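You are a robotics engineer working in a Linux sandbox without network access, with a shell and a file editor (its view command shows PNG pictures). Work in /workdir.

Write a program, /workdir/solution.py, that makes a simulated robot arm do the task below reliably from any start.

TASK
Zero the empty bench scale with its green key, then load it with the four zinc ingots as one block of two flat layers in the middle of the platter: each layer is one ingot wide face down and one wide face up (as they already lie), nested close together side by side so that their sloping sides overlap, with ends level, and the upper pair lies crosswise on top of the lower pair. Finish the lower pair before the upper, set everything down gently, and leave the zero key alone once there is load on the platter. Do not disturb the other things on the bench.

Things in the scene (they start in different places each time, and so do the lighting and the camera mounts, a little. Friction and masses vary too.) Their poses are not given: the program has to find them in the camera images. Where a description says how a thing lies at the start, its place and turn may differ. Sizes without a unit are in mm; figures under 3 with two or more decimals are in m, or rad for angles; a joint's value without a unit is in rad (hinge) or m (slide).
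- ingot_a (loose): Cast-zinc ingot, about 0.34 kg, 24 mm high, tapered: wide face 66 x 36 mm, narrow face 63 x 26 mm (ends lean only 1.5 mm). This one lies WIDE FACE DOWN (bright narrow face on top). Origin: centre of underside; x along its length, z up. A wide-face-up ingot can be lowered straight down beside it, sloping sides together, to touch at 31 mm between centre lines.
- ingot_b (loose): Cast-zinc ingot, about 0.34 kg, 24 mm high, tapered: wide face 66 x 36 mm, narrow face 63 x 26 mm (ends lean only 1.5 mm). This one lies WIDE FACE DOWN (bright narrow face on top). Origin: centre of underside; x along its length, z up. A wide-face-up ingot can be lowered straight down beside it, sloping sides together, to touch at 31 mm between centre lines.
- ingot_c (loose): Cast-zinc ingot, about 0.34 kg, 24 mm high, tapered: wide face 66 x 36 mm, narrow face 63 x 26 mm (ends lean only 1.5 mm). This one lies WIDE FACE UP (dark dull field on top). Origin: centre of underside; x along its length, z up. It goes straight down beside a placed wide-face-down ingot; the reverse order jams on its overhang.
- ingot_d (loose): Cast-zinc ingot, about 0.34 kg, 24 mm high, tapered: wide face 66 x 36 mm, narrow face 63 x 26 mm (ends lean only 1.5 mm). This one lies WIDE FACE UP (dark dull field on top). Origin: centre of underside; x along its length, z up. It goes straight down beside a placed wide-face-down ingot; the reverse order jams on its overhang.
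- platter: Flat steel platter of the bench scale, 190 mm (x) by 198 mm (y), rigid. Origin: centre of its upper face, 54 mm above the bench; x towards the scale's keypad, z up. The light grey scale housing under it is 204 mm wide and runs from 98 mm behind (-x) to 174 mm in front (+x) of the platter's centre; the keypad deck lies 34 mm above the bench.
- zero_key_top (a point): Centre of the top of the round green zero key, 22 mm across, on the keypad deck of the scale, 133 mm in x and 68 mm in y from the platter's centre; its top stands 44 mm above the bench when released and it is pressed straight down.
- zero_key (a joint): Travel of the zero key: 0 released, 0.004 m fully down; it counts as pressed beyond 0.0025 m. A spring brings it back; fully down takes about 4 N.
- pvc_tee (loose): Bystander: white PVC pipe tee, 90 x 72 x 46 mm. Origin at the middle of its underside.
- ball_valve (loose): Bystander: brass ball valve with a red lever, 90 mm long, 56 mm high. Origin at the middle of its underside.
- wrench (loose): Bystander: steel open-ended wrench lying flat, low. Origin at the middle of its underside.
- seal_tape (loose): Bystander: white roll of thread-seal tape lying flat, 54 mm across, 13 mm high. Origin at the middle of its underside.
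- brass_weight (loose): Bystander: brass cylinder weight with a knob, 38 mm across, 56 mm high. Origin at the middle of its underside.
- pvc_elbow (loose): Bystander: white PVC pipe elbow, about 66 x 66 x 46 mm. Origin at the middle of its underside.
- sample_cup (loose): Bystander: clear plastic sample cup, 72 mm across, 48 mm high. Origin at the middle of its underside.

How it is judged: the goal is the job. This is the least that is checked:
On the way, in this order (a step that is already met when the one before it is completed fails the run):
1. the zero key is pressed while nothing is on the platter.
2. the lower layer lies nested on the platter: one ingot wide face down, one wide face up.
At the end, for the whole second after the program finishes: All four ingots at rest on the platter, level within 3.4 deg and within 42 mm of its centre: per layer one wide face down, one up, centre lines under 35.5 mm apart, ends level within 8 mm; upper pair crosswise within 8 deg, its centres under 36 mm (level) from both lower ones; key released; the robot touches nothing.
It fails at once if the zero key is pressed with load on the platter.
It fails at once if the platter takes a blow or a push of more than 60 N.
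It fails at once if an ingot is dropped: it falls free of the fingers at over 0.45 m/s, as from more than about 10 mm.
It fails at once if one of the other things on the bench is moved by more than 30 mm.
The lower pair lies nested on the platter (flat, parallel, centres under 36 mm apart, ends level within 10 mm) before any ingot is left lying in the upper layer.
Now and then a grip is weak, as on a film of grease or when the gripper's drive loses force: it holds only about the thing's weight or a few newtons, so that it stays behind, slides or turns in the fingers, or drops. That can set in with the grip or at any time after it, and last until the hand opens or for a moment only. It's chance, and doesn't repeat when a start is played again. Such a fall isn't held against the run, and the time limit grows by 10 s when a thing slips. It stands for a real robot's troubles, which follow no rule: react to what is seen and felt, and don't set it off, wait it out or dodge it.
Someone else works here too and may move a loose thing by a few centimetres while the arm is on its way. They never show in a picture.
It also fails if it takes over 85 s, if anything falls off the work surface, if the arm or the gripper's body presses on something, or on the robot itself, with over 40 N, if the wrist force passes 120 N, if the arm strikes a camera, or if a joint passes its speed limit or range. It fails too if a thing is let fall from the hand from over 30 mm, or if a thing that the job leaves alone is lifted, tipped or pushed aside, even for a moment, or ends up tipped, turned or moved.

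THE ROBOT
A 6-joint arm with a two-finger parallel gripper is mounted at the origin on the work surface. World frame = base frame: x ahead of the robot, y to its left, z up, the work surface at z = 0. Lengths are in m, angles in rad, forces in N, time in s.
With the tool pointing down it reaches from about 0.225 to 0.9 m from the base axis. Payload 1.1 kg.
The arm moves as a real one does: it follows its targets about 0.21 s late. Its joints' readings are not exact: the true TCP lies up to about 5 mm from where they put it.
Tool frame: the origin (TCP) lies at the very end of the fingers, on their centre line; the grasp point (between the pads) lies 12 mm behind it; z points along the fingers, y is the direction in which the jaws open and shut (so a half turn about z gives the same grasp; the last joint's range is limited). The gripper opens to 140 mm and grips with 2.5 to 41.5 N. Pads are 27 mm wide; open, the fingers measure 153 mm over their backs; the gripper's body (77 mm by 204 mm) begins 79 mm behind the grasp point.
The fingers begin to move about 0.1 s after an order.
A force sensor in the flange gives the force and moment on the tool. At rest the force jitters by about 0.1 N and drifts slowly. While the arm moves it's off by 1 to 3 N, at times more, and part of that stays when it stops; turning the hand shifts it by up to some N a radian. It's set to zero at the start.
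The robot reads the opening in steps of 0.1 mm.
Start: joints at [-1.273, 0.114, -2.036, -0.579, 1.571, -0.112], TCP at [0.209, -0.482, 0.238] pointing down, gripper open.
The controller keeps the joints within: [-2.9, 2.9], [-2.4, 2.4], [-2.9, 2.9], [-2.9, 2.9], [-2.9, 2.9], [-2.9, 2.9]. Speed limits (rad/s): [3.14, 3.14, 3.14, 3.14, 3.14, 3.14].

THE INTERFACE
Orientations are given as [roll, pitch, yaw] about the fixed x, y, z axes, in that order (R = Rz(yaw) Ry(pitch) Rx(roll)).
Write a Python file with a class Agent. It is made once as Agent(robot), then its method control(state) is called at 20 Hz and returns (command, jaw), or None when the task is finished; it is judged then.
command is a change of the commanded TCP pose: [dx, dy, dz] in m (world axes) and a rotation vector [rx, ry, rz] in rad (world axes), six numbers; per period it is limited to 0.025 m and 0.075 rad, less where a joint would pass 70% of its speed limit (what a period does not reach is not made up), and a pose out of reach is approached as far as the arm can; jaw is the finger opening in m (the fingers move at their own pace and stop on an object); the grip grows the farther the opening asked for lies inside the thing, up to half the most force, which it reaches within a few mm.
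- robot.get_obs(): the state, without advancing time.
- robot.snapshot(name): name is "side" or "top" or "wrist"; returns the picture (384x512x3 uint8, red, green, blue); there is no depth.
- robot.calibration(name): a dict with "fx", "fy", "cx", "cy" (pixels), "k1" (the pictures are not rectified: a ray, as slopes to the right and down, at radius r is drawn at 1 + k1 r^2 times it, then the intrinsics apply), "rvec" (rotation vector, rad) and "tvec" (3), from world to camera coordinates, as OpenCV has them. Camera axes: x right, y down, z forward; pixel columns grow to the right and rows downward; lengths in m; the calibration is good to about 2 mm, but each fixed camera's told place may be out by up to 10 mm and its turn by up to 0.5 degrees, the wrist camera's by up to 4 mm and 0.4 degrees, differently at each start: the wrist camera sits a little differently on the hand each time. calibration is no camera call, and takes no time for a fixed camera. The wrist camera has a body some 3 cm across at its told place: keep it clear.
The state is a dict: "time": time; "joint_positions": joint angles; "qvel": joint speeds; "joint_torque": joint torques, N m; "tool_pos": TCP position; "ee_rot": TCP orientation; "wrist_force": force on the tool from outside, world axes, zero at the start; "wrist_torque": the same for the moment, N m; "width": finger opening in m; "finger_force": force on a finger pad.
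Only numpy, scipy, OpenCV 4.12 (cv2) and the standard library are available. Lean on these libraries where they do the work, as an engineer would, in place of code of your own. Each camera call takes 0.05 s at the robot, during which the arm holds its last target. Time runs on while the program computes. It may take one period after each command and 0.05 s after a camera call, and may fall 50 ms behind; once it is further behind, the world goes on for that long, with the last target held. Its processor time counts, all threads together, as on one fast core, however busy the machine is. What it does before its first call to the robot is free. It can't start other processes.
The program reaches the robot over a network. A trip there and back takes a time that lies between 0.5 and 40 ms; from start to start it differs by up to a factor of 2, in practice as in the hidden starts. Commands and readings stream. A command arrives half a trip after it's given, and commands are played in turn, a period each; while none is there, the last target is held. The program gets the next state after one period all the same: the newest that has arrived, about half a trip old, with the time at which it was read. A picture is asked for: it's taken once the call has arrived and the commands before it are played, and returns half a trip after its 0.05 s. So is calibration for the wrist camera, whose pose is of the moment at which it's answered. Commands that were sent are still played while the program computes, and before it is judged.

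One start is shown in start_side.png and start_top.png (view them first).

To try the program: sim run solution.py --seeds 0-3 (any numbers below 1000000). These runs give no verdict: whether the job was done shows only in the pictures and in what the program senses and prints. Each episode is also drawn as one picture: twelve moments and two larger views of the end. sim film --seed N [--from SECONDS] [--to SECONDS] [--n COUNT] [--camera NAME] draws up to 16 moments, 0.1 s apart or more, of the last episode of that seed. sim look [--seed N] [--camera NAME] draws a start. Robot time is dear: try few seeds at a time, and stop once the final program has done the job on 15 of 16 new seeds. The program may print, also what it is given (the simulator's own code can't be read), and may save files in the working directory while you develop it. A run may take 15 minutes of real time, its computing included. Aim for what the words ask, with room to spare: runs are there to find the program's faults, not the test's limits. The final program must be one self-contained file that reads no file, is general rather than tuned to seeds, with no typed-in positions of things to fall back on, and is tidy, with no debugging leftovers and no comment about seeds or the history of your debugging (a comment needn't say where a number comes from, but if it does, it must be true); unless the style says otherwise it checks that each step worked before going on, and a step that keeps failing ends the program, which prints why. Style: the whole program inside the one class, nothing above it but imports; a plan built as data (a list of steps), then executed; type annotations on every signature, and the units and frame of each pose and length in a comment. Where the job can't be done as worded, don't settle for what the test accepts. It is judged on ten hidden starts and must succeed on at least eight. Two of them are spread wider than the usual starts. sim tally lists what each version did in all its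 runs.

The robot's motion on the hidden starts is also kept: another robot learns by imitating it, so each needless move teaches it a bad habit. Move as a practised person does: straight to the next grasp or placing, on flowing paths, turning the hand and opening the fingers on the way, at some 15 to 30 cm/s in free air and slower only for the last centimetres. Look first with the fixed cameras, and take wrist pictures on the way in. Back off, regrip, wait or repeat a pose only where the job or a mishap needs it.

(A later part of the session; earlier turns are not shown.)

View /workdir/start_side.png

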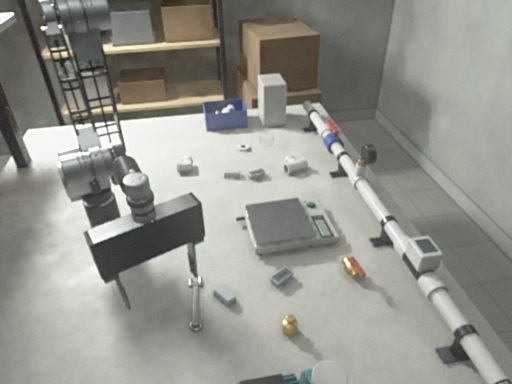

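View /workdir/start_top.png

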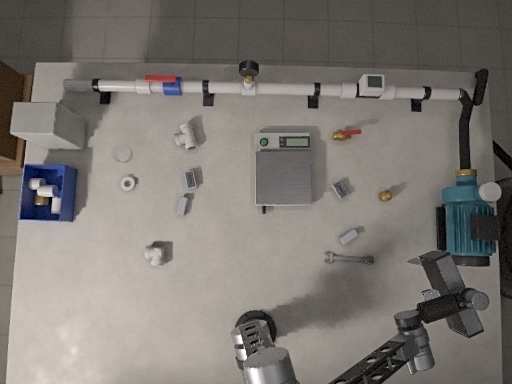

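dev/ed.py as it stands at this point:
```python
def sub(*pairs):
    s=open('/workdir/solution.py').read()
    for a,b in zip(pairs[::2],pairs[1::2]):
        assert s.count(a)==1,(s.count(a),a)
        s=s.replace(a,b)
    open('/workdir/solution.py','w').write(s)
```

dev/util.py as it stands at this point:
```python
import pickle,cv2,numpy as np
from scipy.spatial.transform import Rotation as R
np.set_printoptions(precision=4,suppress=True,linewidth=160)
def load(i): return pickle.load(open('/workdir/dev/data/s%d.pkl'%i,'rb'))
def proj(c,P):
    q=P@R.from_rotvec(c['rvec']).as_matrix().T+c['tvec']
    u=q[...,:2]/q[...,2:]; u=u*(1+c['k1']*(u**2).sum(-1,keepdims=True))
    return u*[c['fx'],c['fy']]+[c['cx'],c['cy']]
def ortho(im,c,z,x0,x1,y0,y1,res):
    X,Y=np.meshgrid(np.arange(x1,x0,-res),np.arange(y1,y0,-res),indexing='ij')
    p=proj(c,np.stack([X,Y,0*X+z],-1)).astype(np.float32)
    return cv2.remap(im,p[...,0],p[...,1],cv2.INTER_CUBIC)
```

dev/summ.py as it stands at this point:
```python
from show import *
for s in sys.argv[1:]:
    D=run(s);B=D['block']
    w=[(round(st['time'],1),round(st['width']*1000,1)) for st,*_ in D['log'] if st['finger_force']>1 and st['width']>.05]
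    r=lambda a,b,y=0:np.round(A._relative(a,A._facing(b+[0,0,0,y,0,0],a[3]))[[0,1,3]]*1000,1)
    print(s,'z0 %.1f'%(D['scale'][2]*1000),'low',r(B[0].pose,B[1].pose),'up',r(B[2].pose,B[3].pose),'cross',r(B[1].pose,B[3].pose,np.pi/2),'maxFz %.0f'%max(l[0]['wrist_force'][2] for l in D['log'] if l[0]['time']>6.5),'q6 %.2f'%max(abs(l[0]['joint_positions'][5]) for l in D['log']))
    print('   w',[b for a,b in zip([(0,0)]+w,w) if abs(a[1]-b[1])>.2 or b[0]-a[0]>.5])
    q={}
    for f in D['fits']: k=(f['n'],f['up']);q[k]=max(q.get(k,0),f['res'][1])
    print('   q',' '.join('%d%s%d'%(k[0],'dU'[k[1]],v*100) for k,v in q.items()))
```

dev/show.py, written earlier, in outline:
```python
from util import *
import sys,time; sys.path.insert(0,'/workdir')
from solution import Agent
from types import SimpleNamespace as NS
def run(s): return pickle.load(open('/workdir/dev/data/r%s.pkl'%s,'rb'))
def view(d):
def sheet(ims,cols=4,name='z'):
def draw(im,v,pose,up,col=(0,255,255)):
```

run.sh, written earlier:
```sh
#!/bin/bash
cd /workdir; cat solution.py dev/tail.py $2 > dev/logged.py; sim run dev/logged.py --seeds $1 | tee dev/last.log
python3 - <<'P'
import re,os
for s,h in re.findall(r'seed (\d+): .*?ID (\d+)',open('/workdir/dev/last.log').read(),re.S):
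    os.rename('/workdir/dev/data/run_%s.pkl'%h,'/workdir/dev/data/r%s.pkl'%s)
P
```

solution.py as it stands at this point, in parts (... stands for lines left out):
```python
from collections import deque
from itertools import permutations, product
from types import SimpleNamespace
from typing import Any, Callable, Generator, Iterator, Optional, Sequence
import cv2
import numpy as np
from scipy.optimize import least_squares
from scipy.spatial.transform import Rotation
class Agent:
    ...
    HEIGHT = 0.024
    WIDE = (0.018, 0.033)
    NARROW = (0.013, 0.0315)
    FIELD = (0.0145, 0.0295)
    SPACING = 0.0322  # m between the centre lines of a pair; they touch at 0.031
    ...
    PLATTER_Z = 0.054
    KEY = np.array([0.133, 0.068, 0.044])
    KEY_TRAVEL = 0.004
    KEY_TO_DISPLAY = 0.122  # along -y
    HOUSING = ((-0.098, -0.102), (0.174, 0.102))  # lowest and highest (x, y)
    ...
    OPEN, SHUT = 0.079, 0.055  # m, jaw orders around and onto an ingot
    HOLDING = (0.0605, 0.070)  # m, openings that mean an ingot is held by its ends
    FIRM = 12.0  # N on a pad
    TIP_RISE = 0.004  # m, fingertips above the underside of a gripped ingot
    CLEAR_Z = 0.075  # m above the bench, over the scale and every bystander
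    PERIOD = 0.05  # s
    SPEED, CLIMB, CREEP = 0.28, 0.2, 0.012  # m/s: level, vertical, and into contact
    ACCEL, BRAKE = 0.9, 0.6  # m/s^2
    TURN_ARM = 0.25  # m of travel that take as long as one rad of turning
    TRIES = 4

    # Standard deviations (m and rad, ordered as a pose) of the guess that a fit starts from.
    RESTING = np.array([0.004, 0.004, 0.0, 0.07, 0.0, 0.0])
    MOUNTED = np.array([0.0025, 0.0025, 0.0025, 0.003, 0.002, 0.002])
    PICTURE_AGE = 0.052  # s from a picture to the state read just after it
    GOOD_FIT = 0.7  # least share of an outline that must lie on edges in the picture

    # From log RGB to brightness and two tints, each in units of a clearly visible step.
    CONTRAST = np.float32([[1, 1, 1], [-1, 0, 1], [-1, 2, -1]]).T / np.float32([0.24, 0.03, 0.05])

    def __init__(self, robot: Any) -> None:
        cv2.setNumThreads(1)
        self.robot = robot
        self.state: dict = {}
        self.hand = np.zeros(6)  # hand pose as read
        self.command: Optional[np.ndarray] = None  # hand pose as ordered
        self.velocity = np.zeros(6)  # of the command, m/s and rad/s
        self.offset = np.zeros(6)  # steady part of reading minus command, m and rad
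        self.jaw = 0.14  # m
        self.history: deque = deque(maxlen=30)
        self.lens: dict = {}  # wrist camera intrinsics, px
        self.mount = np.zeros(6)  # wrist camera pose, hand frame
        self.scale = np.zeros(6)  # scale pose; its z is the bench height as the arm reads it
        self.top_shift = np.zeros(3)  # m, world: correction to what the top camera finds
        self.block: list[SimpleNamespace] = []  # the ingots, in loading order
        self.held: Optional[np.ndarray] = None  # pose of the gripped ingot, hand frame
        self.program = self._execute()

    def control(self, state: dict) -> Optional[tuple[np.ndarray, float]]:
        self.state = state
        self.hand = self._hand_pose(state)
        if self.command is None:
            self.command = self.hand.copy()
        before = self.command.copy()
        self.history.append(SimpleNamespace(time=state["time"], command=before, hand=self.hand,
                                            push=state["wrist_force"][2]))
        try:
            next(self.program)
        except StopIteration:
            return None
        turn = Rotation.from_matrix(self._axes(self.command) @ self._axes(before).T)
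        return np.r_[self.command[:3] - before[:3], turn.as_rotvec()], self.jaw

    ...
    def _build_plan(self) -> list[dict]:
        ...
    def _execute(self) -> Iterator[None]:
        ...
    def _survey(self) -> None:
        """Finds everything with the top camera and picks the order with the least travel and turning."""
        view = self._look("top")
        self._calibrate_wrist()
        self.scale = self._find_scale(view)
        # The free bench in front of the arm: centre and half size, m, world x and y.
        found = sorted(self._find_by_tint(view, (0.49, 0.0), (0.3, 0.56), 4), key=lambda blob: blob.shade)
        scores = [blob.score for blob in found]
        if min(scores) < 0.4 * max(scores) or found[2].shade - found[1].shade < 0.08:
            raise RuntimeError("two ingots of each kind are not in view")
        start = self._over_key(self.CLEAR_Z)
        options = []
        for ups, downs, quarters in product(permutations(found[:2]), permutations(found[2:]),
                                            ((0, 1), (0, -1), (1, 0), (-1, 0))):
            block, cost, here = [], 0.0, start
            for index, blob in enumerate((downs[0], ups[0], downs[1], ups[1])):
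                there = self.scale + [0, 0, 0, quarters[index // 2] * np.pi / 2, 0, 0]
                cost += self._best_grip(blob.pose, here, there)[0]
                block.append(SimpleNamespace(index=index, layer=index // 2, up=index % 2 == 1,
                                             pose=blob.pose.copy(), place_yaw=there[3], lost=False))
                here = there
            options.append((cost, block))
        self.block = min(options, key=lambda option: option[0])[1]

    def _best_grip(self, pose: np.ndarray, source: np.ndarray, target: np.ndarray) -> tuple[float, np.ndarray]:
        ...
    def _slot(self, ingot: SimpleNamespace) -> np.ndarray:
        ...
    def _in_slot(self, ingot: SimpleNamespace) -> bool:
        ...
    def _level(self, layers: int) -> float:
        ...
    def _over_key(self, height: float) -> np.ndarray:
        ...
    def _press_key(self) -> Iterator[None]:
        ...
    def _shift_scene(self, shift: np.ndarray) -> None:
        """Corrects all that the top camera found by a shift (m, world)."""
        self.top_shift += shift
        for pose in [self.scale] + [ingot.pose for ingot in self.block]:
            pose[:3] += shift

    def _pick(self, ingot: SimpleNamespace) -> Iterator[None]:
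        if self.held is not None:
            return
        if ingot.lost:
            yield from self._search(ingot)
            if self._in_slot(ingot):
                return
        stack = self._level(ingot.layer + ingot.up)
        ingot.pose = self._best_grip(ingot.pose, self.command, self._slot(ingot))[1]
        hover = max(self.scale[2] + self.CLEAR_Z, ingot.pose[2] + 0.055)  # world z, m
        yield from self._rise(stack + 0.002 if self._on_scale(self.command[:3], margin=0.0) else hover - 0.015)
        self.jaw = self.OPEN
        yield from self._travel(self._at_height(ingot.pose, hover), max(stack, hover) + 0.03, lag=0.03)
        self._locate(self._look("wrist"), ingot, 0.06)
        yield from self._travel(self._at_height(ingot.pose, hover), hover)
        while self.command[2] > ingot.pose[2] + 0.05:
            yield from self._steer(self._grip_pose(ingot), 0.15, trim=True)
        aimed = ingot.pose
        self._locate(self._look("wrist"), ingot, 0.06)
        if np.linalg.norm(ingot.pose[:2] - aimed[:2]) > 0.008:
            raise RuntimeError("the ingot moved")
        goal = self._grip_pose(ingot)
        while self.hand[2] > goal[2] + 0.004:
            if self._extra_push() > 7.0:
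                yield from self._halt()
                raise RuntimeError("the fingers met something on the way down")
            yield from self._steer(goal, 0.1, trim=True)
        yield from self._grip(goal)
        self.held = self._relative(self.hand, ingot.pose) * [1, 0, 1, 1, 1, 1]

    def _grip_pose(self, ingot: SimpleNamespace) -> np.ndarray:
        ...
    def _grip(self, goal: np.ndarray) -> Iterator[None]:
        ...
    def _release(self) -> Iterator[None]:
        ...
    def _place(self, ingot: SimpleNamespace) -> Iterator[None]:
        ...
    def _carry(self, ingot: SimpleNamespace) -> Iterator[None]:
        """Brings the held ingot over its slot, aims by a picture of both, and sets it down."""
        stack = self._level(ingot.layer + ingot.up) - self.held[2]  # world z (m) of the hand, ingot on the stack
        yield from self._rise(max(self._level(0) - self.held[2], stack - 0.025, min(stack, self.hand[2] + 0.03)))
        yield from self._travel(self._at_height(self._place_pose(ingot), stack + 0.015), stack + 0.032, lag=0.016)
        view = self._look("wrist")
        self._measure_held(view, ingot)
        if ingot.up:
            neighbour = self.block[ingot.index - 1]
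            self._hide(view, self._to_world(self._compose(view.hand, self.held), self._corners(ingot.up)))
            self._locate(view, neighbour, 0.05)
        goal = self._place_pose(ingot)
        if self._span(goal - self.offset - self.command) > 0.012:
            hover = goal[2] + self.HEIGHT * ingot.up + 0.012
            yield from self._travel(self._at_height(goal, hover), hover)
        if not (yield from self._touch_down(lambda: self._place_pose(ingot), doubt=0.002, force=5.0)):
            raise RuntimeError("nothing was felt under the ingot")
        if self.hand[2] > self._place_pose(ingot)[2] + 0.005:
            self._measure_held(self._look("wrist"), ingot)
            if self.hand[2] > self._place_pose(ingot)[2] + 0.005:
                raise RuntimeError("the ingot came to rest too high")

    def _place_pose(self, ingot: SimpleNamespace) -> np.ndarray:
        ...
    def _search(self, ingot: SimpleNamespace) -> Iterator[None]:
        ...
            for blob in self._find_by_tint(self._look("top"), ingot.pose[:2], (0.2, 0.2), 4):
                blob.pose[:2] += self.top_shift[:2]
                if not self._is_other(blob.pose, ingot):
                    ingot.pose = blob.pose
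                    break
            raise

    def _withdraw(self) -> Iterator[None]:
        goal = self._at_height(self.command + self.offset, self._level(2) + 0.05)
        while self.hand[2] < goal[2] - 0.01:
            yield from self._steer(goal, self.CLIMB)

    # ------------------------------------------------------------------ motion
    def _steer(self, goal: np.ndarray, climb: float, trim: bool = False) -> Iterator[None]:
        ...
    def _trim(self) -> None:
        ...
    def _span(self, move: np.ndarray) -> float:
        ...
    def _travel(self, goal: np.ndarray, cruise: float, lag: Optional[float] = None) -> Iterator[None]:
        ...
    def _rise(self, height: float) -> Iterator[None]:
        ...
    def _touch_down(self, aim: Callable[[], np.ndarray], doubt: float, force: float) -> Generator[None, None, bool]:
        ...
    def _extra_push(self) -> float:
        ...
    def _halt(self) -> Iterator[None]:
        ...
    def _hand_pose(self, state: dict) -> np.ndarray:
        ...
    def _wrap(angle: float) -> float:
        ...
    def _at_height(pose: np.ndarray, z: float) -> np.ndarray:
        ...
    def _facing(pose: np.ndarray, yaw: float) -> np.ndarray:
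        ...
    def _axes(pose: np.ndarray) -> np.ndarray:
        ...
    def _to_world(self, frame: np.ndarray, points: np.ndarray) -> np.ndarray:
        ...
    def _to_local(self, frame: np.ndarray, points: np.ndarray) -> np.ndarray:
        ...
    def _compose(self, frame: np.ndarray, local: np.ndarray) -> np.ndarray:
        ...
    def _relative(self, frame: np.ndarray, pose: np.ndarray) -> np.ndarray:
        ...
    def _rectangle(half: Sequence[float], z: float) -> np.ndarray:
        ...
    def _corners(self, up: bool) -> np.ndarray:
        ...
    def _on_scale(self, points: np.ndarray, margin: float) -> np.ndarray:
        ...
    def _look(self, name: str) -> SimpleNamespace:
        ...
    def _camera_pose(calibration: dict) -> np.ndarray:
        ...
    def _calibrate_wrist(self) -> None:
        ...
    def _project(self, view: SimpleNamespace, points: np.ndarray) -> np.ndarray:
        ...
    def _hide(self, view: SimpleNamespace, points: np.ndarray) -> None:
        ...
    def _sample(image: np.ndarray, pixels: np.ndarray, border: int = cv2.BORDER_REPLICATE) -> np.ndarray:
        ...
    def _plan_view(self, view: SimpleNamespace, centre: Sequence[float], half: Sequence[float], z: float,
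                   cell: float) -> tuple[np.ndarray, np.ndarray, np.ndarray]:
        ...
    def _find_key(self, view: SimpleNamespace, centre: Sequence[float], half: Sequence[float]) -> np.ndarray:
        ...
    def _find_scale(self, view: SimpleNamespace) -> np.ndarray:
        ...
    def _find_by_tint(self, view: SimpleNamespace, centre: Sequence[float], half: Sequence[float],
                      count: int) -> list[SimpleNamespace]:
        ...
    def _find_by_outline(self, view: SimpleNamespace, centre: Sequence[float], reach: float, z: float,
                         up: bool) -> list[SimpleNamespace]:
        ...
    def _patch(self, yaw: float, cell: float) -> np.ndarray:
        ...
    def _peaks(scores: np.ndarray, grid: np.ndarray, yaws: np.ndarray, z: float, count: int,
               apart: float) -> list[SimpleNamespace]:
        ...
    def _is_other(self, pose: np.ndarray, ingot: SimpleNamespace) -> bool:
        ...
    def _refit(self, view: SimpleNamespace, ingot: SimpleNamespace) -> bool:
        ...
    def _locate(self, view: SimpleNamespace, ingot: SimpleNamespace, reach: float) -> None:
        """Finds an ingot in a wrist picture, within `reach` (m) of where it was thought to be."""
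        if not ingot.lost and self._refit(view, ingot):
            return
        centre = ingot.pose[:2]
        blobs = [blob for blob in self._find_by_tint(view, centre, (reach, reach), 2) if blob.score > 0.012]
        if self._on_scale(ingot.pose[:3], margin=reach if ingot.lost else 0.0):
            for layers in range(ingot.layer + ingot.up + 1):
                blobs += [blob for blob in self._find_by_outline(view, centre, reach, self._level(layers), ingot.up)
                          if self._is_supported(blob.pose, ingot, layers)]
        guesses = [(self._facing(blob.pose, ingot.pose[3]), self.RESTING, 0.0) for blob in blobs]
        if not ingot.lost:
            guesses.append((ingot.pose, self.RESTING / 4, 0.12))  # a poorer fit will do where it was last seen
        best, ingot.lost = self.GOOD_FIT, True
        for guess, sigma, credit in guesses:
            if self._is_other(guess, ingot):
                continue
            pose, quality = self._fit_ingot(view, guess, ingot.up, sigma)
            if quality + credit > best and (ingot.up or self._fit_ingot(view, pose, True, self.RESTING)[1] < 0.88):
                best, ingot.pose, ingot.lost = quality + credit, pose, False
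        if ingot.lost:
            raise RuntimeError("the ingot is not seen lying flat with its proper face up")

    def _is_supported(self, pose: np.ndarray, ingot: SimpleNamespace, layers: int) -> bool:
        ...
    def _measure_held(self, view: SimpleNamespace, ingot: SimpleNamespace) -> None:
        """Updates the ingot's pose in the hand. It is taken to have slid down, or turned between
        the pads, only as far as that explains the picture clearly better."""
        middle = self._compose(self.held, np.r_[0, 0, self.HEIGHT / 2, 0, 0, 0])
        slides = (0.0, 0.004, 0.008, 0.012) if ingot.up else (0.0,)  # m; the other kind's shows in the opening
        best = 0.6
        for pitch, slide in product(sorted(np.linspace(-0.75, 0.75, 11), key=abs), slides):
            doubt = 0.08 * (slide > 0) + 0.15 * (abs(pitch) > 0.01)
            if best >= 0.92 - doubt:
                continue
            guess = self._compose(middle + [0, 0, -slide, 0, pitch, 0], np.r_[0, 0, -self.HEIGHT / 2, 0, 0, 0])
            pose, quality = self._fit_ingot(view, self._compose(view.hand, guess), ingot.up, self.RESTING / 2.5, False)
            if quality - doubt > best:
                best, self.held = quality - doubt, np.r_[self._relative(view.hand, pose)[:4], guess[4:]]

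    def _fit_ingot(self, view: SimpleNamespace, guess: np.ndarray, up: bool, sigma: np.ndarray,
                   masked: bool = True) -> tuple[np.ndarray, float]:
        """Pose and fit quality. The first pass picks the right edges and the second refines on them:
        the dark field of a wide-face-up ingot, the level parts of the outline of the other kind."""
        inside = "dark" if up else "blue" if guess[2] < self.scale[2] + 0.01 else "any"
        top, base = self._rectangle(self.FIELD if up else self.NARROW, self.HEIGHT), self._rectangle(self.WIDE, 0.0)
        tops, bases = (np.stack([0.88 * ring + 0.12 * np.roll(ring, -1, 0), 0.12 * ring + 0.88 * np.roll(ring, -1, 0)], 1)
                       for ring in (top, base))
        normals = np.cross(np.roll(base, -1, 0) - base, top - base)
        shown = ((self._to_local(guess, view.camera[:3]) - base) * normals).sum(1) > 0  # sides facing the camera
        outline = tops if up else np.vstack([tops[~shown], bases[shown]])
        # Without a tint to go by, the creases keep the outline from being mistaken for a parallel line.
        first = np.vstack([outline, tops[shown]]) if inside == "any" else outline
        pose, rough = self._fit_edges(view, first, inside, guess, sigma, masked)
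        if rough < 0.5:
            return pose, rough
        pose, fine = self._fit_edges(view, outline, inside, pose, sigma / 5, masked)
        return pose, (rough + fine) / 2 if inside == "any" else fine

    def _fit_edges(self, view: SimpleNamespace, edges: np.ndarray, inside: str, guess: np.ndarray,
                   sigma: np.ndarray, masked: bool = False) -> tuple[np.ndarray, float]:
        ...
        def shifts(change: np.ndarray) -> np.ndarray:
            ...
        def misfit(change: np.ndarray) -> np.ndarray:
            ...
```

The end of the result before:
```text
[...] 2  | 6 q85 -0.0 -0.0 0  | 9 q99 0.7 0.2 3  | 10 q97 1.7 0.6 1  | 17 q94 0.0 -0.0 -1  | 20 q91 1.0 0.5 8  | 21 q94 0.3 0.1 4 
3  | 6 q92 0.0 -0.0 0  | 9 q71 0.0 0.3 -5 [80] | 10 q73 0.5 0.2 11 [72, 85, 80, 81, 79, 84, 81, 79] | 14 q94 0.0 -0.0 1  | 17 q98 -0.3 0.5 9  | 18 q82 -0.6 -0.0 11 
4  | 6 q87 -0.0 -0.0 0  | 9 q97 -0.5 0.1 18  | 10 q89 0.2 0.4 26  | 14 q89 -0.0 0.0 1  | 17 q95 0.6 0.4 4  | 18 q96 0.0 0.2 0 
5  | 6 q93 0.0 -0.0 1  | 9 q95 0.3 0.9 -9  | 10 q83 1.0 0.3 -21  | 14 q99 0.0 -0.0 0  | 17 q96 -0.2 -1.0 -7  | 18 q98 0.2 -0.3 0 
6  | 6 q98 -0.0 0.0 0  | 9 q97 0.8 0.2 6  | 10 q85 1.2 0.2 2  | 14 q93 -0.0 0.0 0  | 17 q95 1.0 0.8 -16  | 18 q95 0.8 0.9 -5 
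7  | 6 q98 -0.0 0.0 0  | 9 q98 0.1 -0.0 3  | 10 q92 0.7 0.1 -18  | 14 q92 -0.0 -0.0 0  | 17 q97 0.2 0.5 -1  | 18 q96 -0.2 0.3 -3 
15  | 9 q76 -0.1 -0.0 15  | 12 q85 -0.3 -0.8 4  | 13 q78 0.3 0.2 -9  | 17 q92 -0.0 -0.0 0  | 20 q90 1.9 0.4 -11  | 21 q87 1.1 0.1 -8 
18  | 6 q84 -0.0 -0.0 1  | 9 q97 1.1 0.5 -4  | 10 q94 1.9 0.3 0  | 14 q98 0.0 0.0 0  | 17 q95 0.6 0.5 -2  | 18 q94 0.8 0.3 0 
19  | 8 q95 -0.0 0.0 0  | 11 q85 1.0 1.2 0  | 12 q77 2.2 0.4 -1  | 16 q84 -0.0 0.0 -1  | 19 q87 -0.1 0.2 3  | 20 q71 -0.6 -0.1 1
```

```bash
cd /workdir/dev; python3 - <<'E'
from ed import sub
sub("""            self._locate(view, neighbour, 0.05)
""","""            before = neighbour.pose
            self._locate(view, neighbour, 0.05)
            if self._span(neighbour.pose - before) < 0.004:  # it has not moved, so both sightings count
                neighbour.pose = (neighbour.pose + before) / 2
""")
E
cat > inject.py <<'E'

_Log = Agent
class Agent(_Log):
    FAULTS = FAULT_TABLE
    def __init__(s, r):
        super().__init__(r); s._k=None; s._open=0; s._done=set()
    def _f(s): return s.FAULTS[s._id]
    def _carry(s, ingot):
        s._k=ingot; return super()._carry(ingot)
    def _grip_pose(s, ingot):
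        g=super()._grip_pose(ingot); f=s._f().get(ingot.index)
        if f and f[0]=='tilt' and ingot.index not in s._done: g=s._compose(g,np.r_[-.002*np.sign(f[1]),0,.003,0,f[1],0])
        return g
    def _pick(s, ingot):
        yield from super()._pick(ingot); f=s._f().get(ingot.index)
        if f and f[0]=='tilt' and ingot.index not in s._done:
            print('true held',s.held); s.held=np.r_[0,0,-.005,0,0,0.]; s._done.add(ingot.index)
    def _measure_held(s,v,i):
        super()._measure_held(v,i)
        if abs(s.held[4])>.02: print('measured',s.held)
    def control(s, st):
        r=super().control(st)
        if r is None: return r
        if s.held is not None and s._k is not None:
            f=s._f().get(s._k.index)
            if f and f[0]=='drop' and s._k.index not in s._done and np.linalg.norm(s.hand[:2]-s._slot(s._k)[:2])<f[1]:
                s._done.add(s._k.index); s._open=2; print('%.1f inject drop'%st['time'],s._k.index)
        if s._open: s._open-=1; return r[0],.072
        return r
E
python3 - <<'E'
from util import *
i=[int(load(s)['top'].sum())%100000 for s in (8,9,10)]
T={i[0]:{0:('drop',.085),1:('drop',.33),2:('drop',.006),3:('drop',.006)},i[1]:{0:('tilt',.3),1:('tilt',-.35),2:('drop',.135)},i[2]:{1:('drop',.05),3:('drop',.135)}}
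open('inj.py','w').write(open('inject.py').read().replace('FAULT_TABLE',repr(T)))
E
cd ..; dev/run.sh 8-10 dev/inj.py; cd dev; python3 summ.py 8 9 10
```

```text
seed 8: ran (29.52 s, 0.73 s of it while the program computed)
  peaks (forces smoothed over 0.04 s; joint_speed as a share of its limit): {'wrist_N': 21.92, 'joint_speed': 0.38}; upsets: ['ingot_a was moved 16 mm at 2.8 s']
  printed:
    ID 84874
    7.8 s, place lower ingot, wide face down: the ingot slipped out of the fingers
    10.4 s, place lower ingot, wide face down: the ingot slipped out of the fingers
    13.9 inject drop 0
    14.3 s, place lower ingot, wide face down: the ingot slipped out of the fingers
    22.6 inject drop 1
    22.9 s, place lower ingot, wide face up: the ingot slipped out of the fingers
    24.2 s, pick lower ingot, wide face up: the ingot is not seen lying flat with its proper face up
    25.4 s, pick lower ingot, wide face up: the ingot is not seen lying flat with its proper face up
    26.7 s, pick lower ingot, wide face up: the ingot is not seen lying flat with its proper face up
    28.0 s, pick lower ingot, wide face up: the ingot is not seen lying flat with its proper face up
    Stopped: 'pick lower ingot, wide face up' keeps failing: the ingot is not seen lying flat with its proper face up.
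seed 9: ran (14.37 s, 1.32 s of it while the program computed)
  peaks (forces smoothed over 0.04 s; joint_speed as a share of its limit): {'wrist_N': 17.24, 'joint_speed': 0.49}; upsets: ['ingot_a was moved 22 mm at 6.4 s']
  printed:
    ID 56093
    true held [ 0.0049  0.     -0.0076  0.0005 -0.298   0.001 ]
    11.4 s, place lower ingot, wide face down: the ingot came to rest too high
    11.7 s, place lower ingot, wide face down: the ingot came to rest too high
    12.3 s, place lower ingot, wide face down: the ingot came to rest too high
    12.8 s, place lower ingot, wide face down: the ingot came to rest too high
    Stopped: 'place lower ingot, wide face down' keeps failing: the ingot came to rest too high.
seed 10: ran (26.09 s, 1.98 s of it while the program computed)
  peaks (forces smoothed over 0.04 s; joint_speed as a share of its limit): {'wrist_N': 18.56, 'joint_speed': 0.49}
  printed:
    ID 27078
    15.2 inject drop 1
    16.0 s, place lower ingot, wide face up: the ingot slipped out of the fingers
    17.5 s, pick lower ingot, wide face up: the ingot is not seen lying flat with its proper face up
    17.8 s, pick lower ingot, wide face up: the ingot is not seen lying flat with its proper face up
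    21.8 s, pick lower ingot, wide face up: the ingot is not seen lying flat with its proper face up
    24.5 s, pick lower ingot, wide face up: the ingot is not seen lying flat with its proper face up
    Stopped: 'pick lower ingot, wide face up' keeps failing: the ingot is not seen lying flat with its proper face up.
seed 8 drawn, picture: /workdir/pics/film_43_8.png
seed 9 drawn, picture: /workdir/pics/film_43_9.png
seed 10 drawn, picture: /workdir/pics/film_43_10.png
3 run
8 z0 -1.9 low [-144.3 -234.9 -145.2] up [ -584.3   423.7 -1570.8] cross [ 165.9 -125.7 -872.7] maxFz 7 q6 1.25
   w [(7.4, 64.7), (7.6, 64.4), (7.7, 63.8), (7.7, 62.9), (10.0, 64.7), (10.2, 64.5), (10.2, 64.2), (10.3, 63.6), (10.3, 62.8), (12.6, 64.7), (16.5, 64.7), (21.6, 65.4)]
   q 3d100 3U22 4d100 5d100 5U33 6d100 7d100 8d100 8U25 9d100 10d100 11d86 11U39 12d93 13d76 14d88 15d85 16U100 17U100 18d0 18U58 20d0 20U18 22d0 22U54 24d0 24U47
9 z0 -2.1 low [  345.9   -66.5 -1001.8] up [  342.4   409.  -1047.2] cross [-208.1   18.   872.7] maxFz 8 q6 2.44
   w [(8.7, 64.4)]
   q 3d100 4d100 5d84 6d77 7d80 8d83 9d82 10d83 11d83 12d81
10 z0 -2.0 low [27.3  1.6  2.7] up [-410.2  495.6 -523.6] cross [ 176.3  156.4 -688.4] maxFz 9 q6 2.02
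   w [(7.4, 64.7), (13.5, 65.4)]
   q 3d100 4d100 5d79 6d91 7U100 8U100 9U64 9d88 10d100 10U75 11U62 12d100 12U68 14d0 14U70 15U60 16d93 16U72 17U54
```

```bash
cd /workdir/dev; cat > pick.py <<'E'
from show import *
o=[]
for a in sys.argv[1:]:
    s,n=a.split('/');n=int(n);D=run(s);d=D['views'][n];v=view(d);im=np.clip(d['raw'][...,::-1]*1.3,0,255).astype('u1').copy()
    for up in(0,1):
        F=[f for f in D['fits'] if f['n']==n and f['up']==up]
        if F: f=max(F,key=lambda f:f['res'][1]);draw(im,v,f['res'][0],up,(0,255,255) if f['res'][1]>.7 else (0,0,255))
    cv2.putText(im,'%s t=%.1f'%(a,d['t']),(5,378),0,.6,(255,255,255));o.append(im)
sheet(o)
E
python3 pick.py 8/11 8/18 8/19 8/24 9/5 9/6 9/8 10/9 10/10 10/12 10/14 10/16; for s in 8 9 10; do cp data/r$s.pkl data/ri$s.pkl; done
```

View /workdir/pics/z.png

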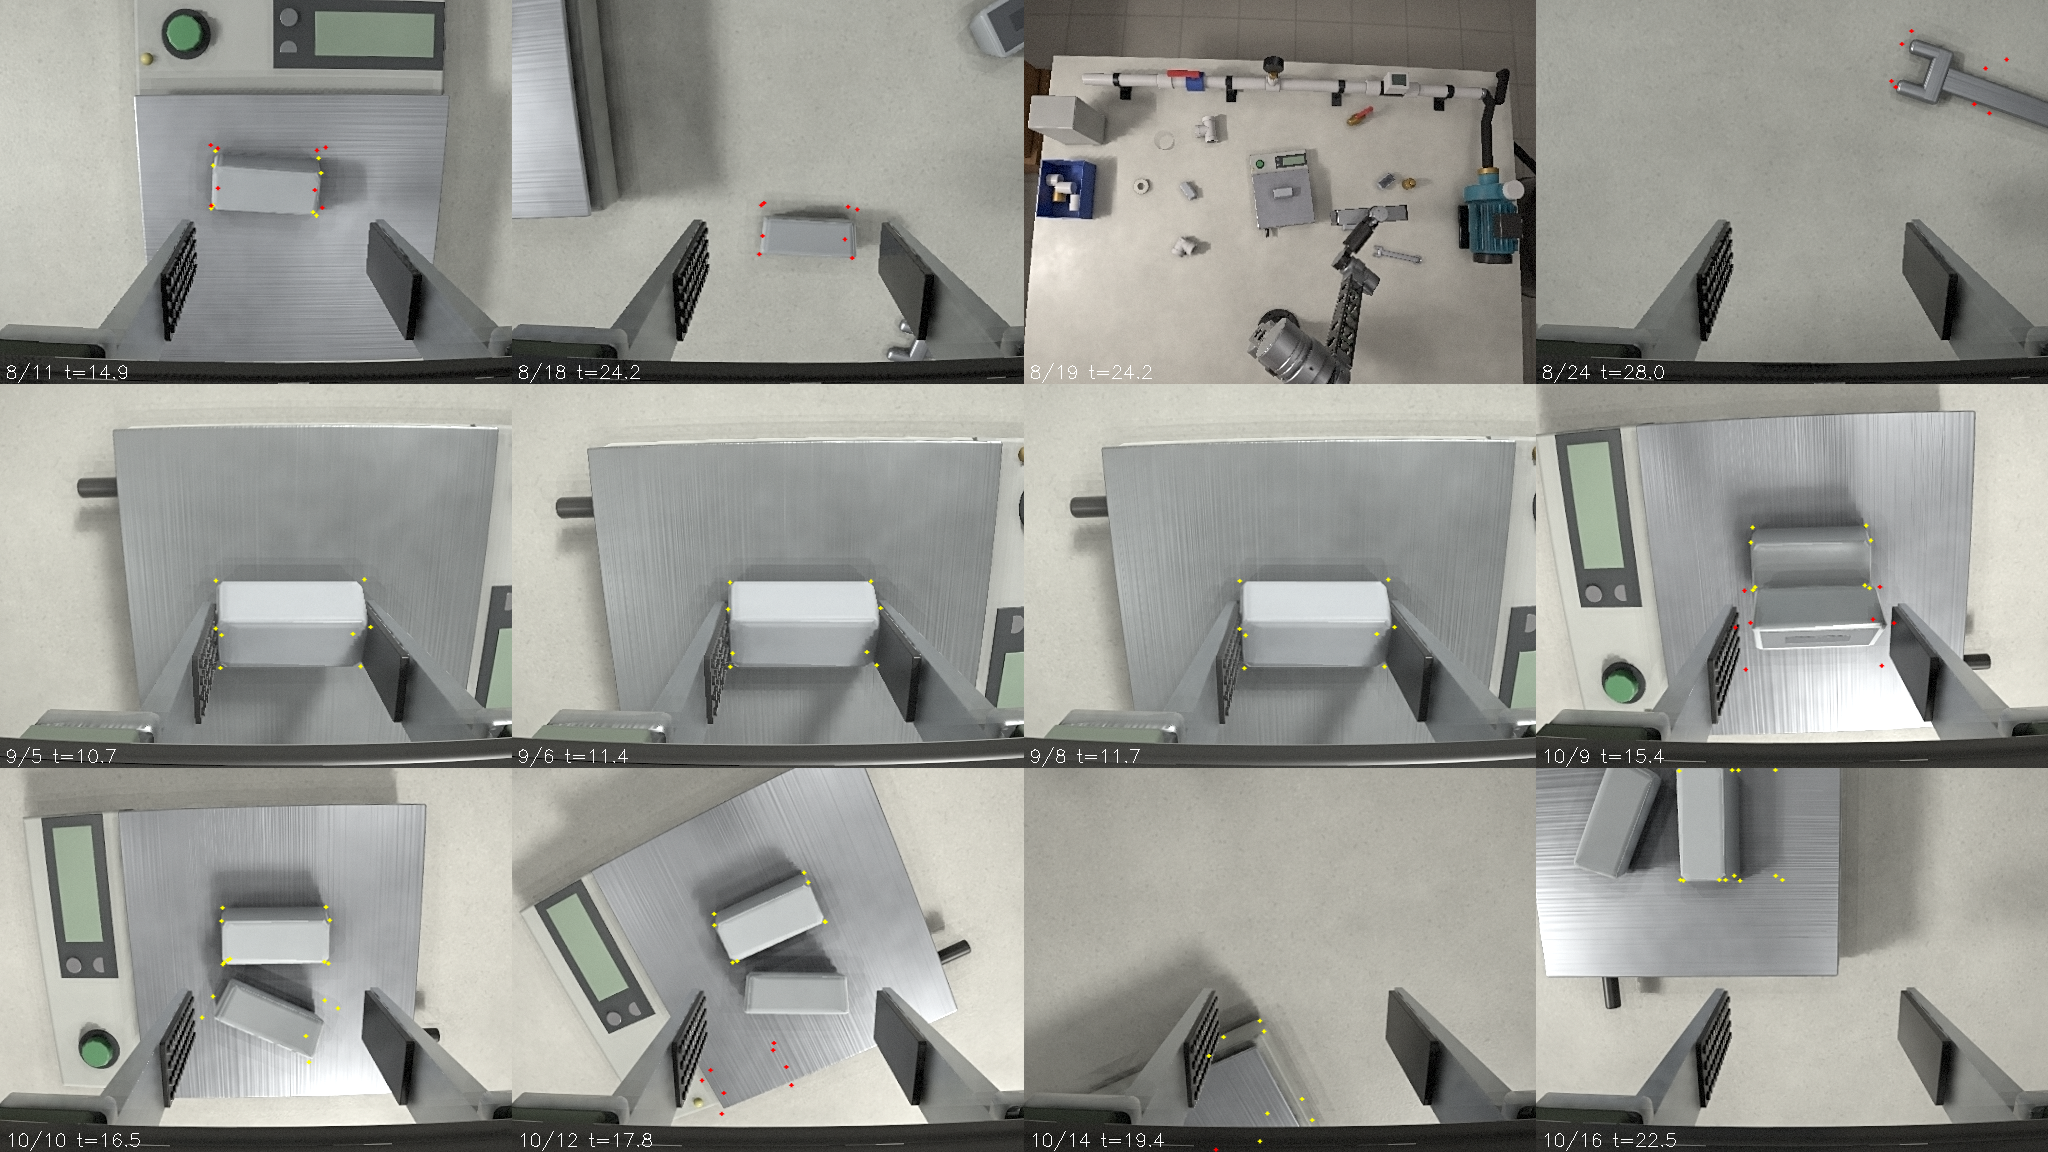

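```bash
cd /workdir/dev; python3 - <<'E'
from ed import sub
s=open('../solution.py').read()
def between(a,b): i=s.index(a);return s[i:s.index(b,i)]
sub(between('        """Updates the ingot\'s pose in the hand','    def _fit_ingot'),
'''        """Updates the ingot's pose in the hand. It is taken to have slid down only if that explains
        the picture clearly better."""
        held, best = self.held, 0.6
        for slide in (0.0, 0.004, 0.008, 0.012) if ingot.up else (0.0,):  # m; the other kind's is felt
            guess = self._compose(view.hand, held - [0, 0, slide, 0, 0, 0])
            pose, quality = self._fit_ingot(view, guess, ingot.up, self.RESTING / 2.5, False)
            quality -= 0.08 * (slide > 0)
            if quality > best:
                best, self.held = quality, self._relative(view.hand, pose) * [1, 1, 1, 1, 0, 0]
            if best > 0.9:
                return

''',
"self._relative(self.hand, ingot.pose) * [1, 0, 1, 1, 1, 1]","self._relative(self.hand, ingot.pose) * [1, 0, 1, 1, 0, 0]\n        self.leeway = 0.0",
between('        if self.hand[2] > self._place_pose(ingot)[2] + 0.005:\n            self._measure','    def _withdraw'),
'''        # A little too high is an ingot that turned in the fingers: it rests on an edge and will settle.
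        if self.hand[2] > self._place_pose(ingot)[2] + 0.009:
            self._measure_held(self._look("wrist"), ingot)
            if self.hand[2] > self._place_pose(ingot)[2] + 0.009 + self.leeway / 2:
                self.leeway = min(self.leeway + 0.005, 0.01)
                yield from self._rise(stack + 0.01)
                raise RuntimeError("the ingot came to rest too high")

    def _place_pose(self, ingot: SimpleNamespace) -> np.ndarray:
        """Hand pose that puts the held ingot in its slot."""
        return self._compose(self._slot(ingot), self._relative(self.held, np.r_[-self.leeway, np.zeros(5)]))

    def _search(self, ingot: SimpleNamespace) -> Iterator[None]:
        """Looks for a lost ingot from above its last known place, and after each miss from higher
        up and farther back, which brings out what the fingers hid."""
        self.jaw = self.OPEN
        wider = 0.035 * ingot.misses  # m
        height = max(self._level(ingot.layer + 1) + 0.03, ingot.pose[2] + 0.05) + wider  # world z, m
        viewpoint = self._compose(np.r_[ingot.pose[:2], height, self.command[3], 0, 0], np.r_[-wider, np.zeros(5)])
        yield from self._rise(height - wider - 0.025)
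        yield from self._travel(viewpoint, height, lag=0.01)
        view = self._look("wrist")
        if ingot.up:
            self._refit(view, self.block[ingot.index - 1])
        ingot.misses += 1
        self._locate(view, ingot, 0.08 + wider)
        ingot.misses = 0

''',
"lost=False))","lost=False, misses=0))",
"        self.top_shift = np.zeros(3)  # m, world: correction to what the top camera finds\n","",
"        self.top_shift += shift\n","",
"        self.program = self._execute()","        self.leeway = 0.0  # m, extra room given to a held ingot that has jammed\n        self.program = self._execute()",
"TRIES = 4","TRIES = 5",
"best, ingot.lost = self.GOOD_FIT, True","best, ingot.lost = self.CLEAR_FIELD if ingot.up else self.GOOD_FIT, True",
"            if quality + credit > best and (ingot.up or self._fit_ingot(view, pose, True, self.RESTING)[1] < 0.88):\n                best,",
"            if quality + credit <= best:\n                continue\n            if ingot.up or self._fit_ingot(view, pose, True, self.RESTING)[1] < self.CLEAR_FIELD:\n                best,",
"\n    # From log RGB","    CLEAR_FIELD = 0.86  # the share that tells a dark field from anything else\n\n    # From log RGB",
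"""        turn = Rotation.from_matrix(self._axes(self.command) @ self._axes(before).T)
        return np.r_[self.command[:3] - before[:3], turn.as_rotvec()], self.jaw
""","""        step = self.command - before
        return np.r_[step[:3], 0.0, 0.0, step[3]], self.jaw
""",
"            self.command = self.hand.copy()\n","            self.command = np.r_[self.hand[:4], 0.0, 0.0]\n",
"# hand pose as ordered","# hand pose as ordered; it always points down")
from util import *
i=[int(load(s)['top'].sum())%100000 for s in (8,9,10)]
T={i[0]:{0:('drop',.07),1:('drop',.004),2:('drop',.004),3:('drop',.004)},i[1]:{0:('tilt',.25),1:('tilt',-.3),2:('drop',.125)},i[2]:{0:('drop',.27),2:('drop',.28)}}
open('inj.py','w').write(open('inject.py').read().replace('FAULT_TABLE',repr(T)).replace('0,.003,0,f[1]','0,.001,0,f[1]'))
E
cd ..; dev/run.sh 8-10 dev/inj.py; cd dev; python3 summ.py 8 9 10
```

```text
seed 8: ran (44.5 s, 0.77 s of it while the program computed)
  peaks (forces smoothed over 0.04 s; joint_speed as a share of its limit): {'wrist_N': 36.35, 'joint_speed': 0.44}; upsets: ['ingot_a was moved 16 mm at 2.8 s']
  printed:
    ID 84874
    8.7 inject drop 0
    9.2 s, place lower ingot, wide face down: the ingot slipped out of the fingers
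    18.7 inject drop 1
    19.0 s, place lower ingot, wide face up: the ingot slipped out of the fingers
    26.7 s, place upper ingot, wide face down: the ingot slipped out of the fingers
    31.3 inject drop 2
    37.8 inject drop 3
    38.1 s, place upper ingot, wide face up: the ingot slipped out of the fingers
    Done: centre lines 32.5 mm apart below, 31.7 mm above.
seed 9: ran (32.48 s, 1.93 s of it while the program computed)
  peaks (forces smoothed over 0.04 s; joint_speed as a share of its limit): {'wrist_N': 17.21, 'joint_speed': 0.49}; upsets: ['ingot_a was moved 22 mm at 6.4 s']
  printed:
    ID 56093
    true held [ 0.0021  0.     -0.0065 -0.0002 -0.      0.    ]
    true held [-0.0019 -0.     -0.0065 -0.0003  0.     -0.    ]
    23.2 inject drop 2
    23.6 s, place upper ingot, wide face down: the ingot slipped out of the fingers
    25.8 s, pick upper ingot, wide face down: the ingot is not seen lying flat with its proper face up
    26.7 s, pick upper ingot, wide face down: the ingot is not seen lying flat with its proper face up
    28.4 s, pick upper ingot, wide face down: the ingot is not seen lying flat with its proper face up
    29.3 s, pick upper ingot, wide face down: the ingot is not seen lying flat with its proper face up
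    30.9 s, pick upper ingot, wide face down: the ingot is not seen lying flat with its proper face up
    Stopped: 'pick upper ingot, wide face down' keeps failing: the ingot is not seen lying flat with its proper face up.
seed 10: ran (40.13 s, 0.38 s of it while the program computed)
  peaks (forces smoothed over 0.04 s; joint_speed as a share of its limit): {'wrist_N': 18.69, 'joint_speed': 0.49}
  printed:
    ID 27078
    8.3 inject drop 0
    8.7 s, place lower ingot, wide face down: the ingot slipped out of the fingers
    25.3 inject drop 2
    25.6 s, place upper ingot, wide face down: the ingot slipped out of the fingers
    Done: centre lines 32.5 mm apart below, 31.8 mm above.
seed 8 drawn, picture: /workdir/pics/film_46_8.png
seed 9 drawn, picture: /workdir/pics/film_46_9.png
seed 10 drawn, picture: /workdir/pics/film_46_10.png
3 run
8 z0 -1.9 low [-32.5   0.2  -2.4] up [-31.7   1.4  -7.4] cross [20.1 14.9 -3.7] maxFz 39 q6 1.77
   w [(7.3, 64.7), (9.2, 55.2), (9.3, 55.0), (11.3, 64.7), (16.3, 65.4), (19.0, 57.3), (19.1, 56.0), (19.1, 55.6), (19.2, 57.9), (21.2, 65.4), (26.3, 64.7), (26.6, 64.5), (26.6, 63.9), (26.6, 63.1), (29.0, 64.7), (31.6, 63.8), (35.3, 65.4), (38.1, 57.3), (38.2, 55.9), (38.2, 55.4), (38.3, 57.9), (40.5, 65.4)]
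   q 3d97 3U26 4d100 5d52 6d95 6U47 7d86 8d91 9d89 10d96 11U100 12U100 13U100 13d95 14d84 14U100 15U100 16U100 17U100 17d83 18U100 18d93 19d100 20d100 21d100 21U39 22d100 23d100 24d78 25d91 26U100 27U100 28U100 28d92 29d100 29U100 30U100 31U100 32U100 32d80 33U100 33d100
9 z0 -2.1 low [-33.1  -1.9   9.2] up [-255.3  316.6 -141.3] cross [ 282.1  120.2 -132.8] maxFz 8 q6 2.44
   w [(8.7, 64.5), (15.2, 65.4), (21.9, 64.7)]
   q 3d100 4d100 5d88 6d100 7U100 8U100 9U93 9d98 10U100 10d92 11d100 11U31 12d100 13d79 13U26 14d78 14U25 15d53 16d51 17d79 17U25 18d70 19d55 20d55 21d72 21U25 22d79 23d57
10 z0 -2.0 low [-32.5   1.1  -7.4] up [-31.8   0.    4.5] cross [ 16.3 -13.4  13.3] maxFz 9 q6 1.70
   w [(7.4, 64.7), (11.9, 64.7), (17.6, 65.4), (24.1, 64.7), (29.0, 64.7), (34.7, 65.4)]
   q 3d100 4d100 5d97 5U39 6d100 7d100 8d78 9d87 10U100 11U100 12U100 12d97 13U100 13d100 14d97 15d100 16d100 16U45 17d100 18d100 19d98 20d98 21U100 22U100 23U100 23d96 24U100 24d91
```

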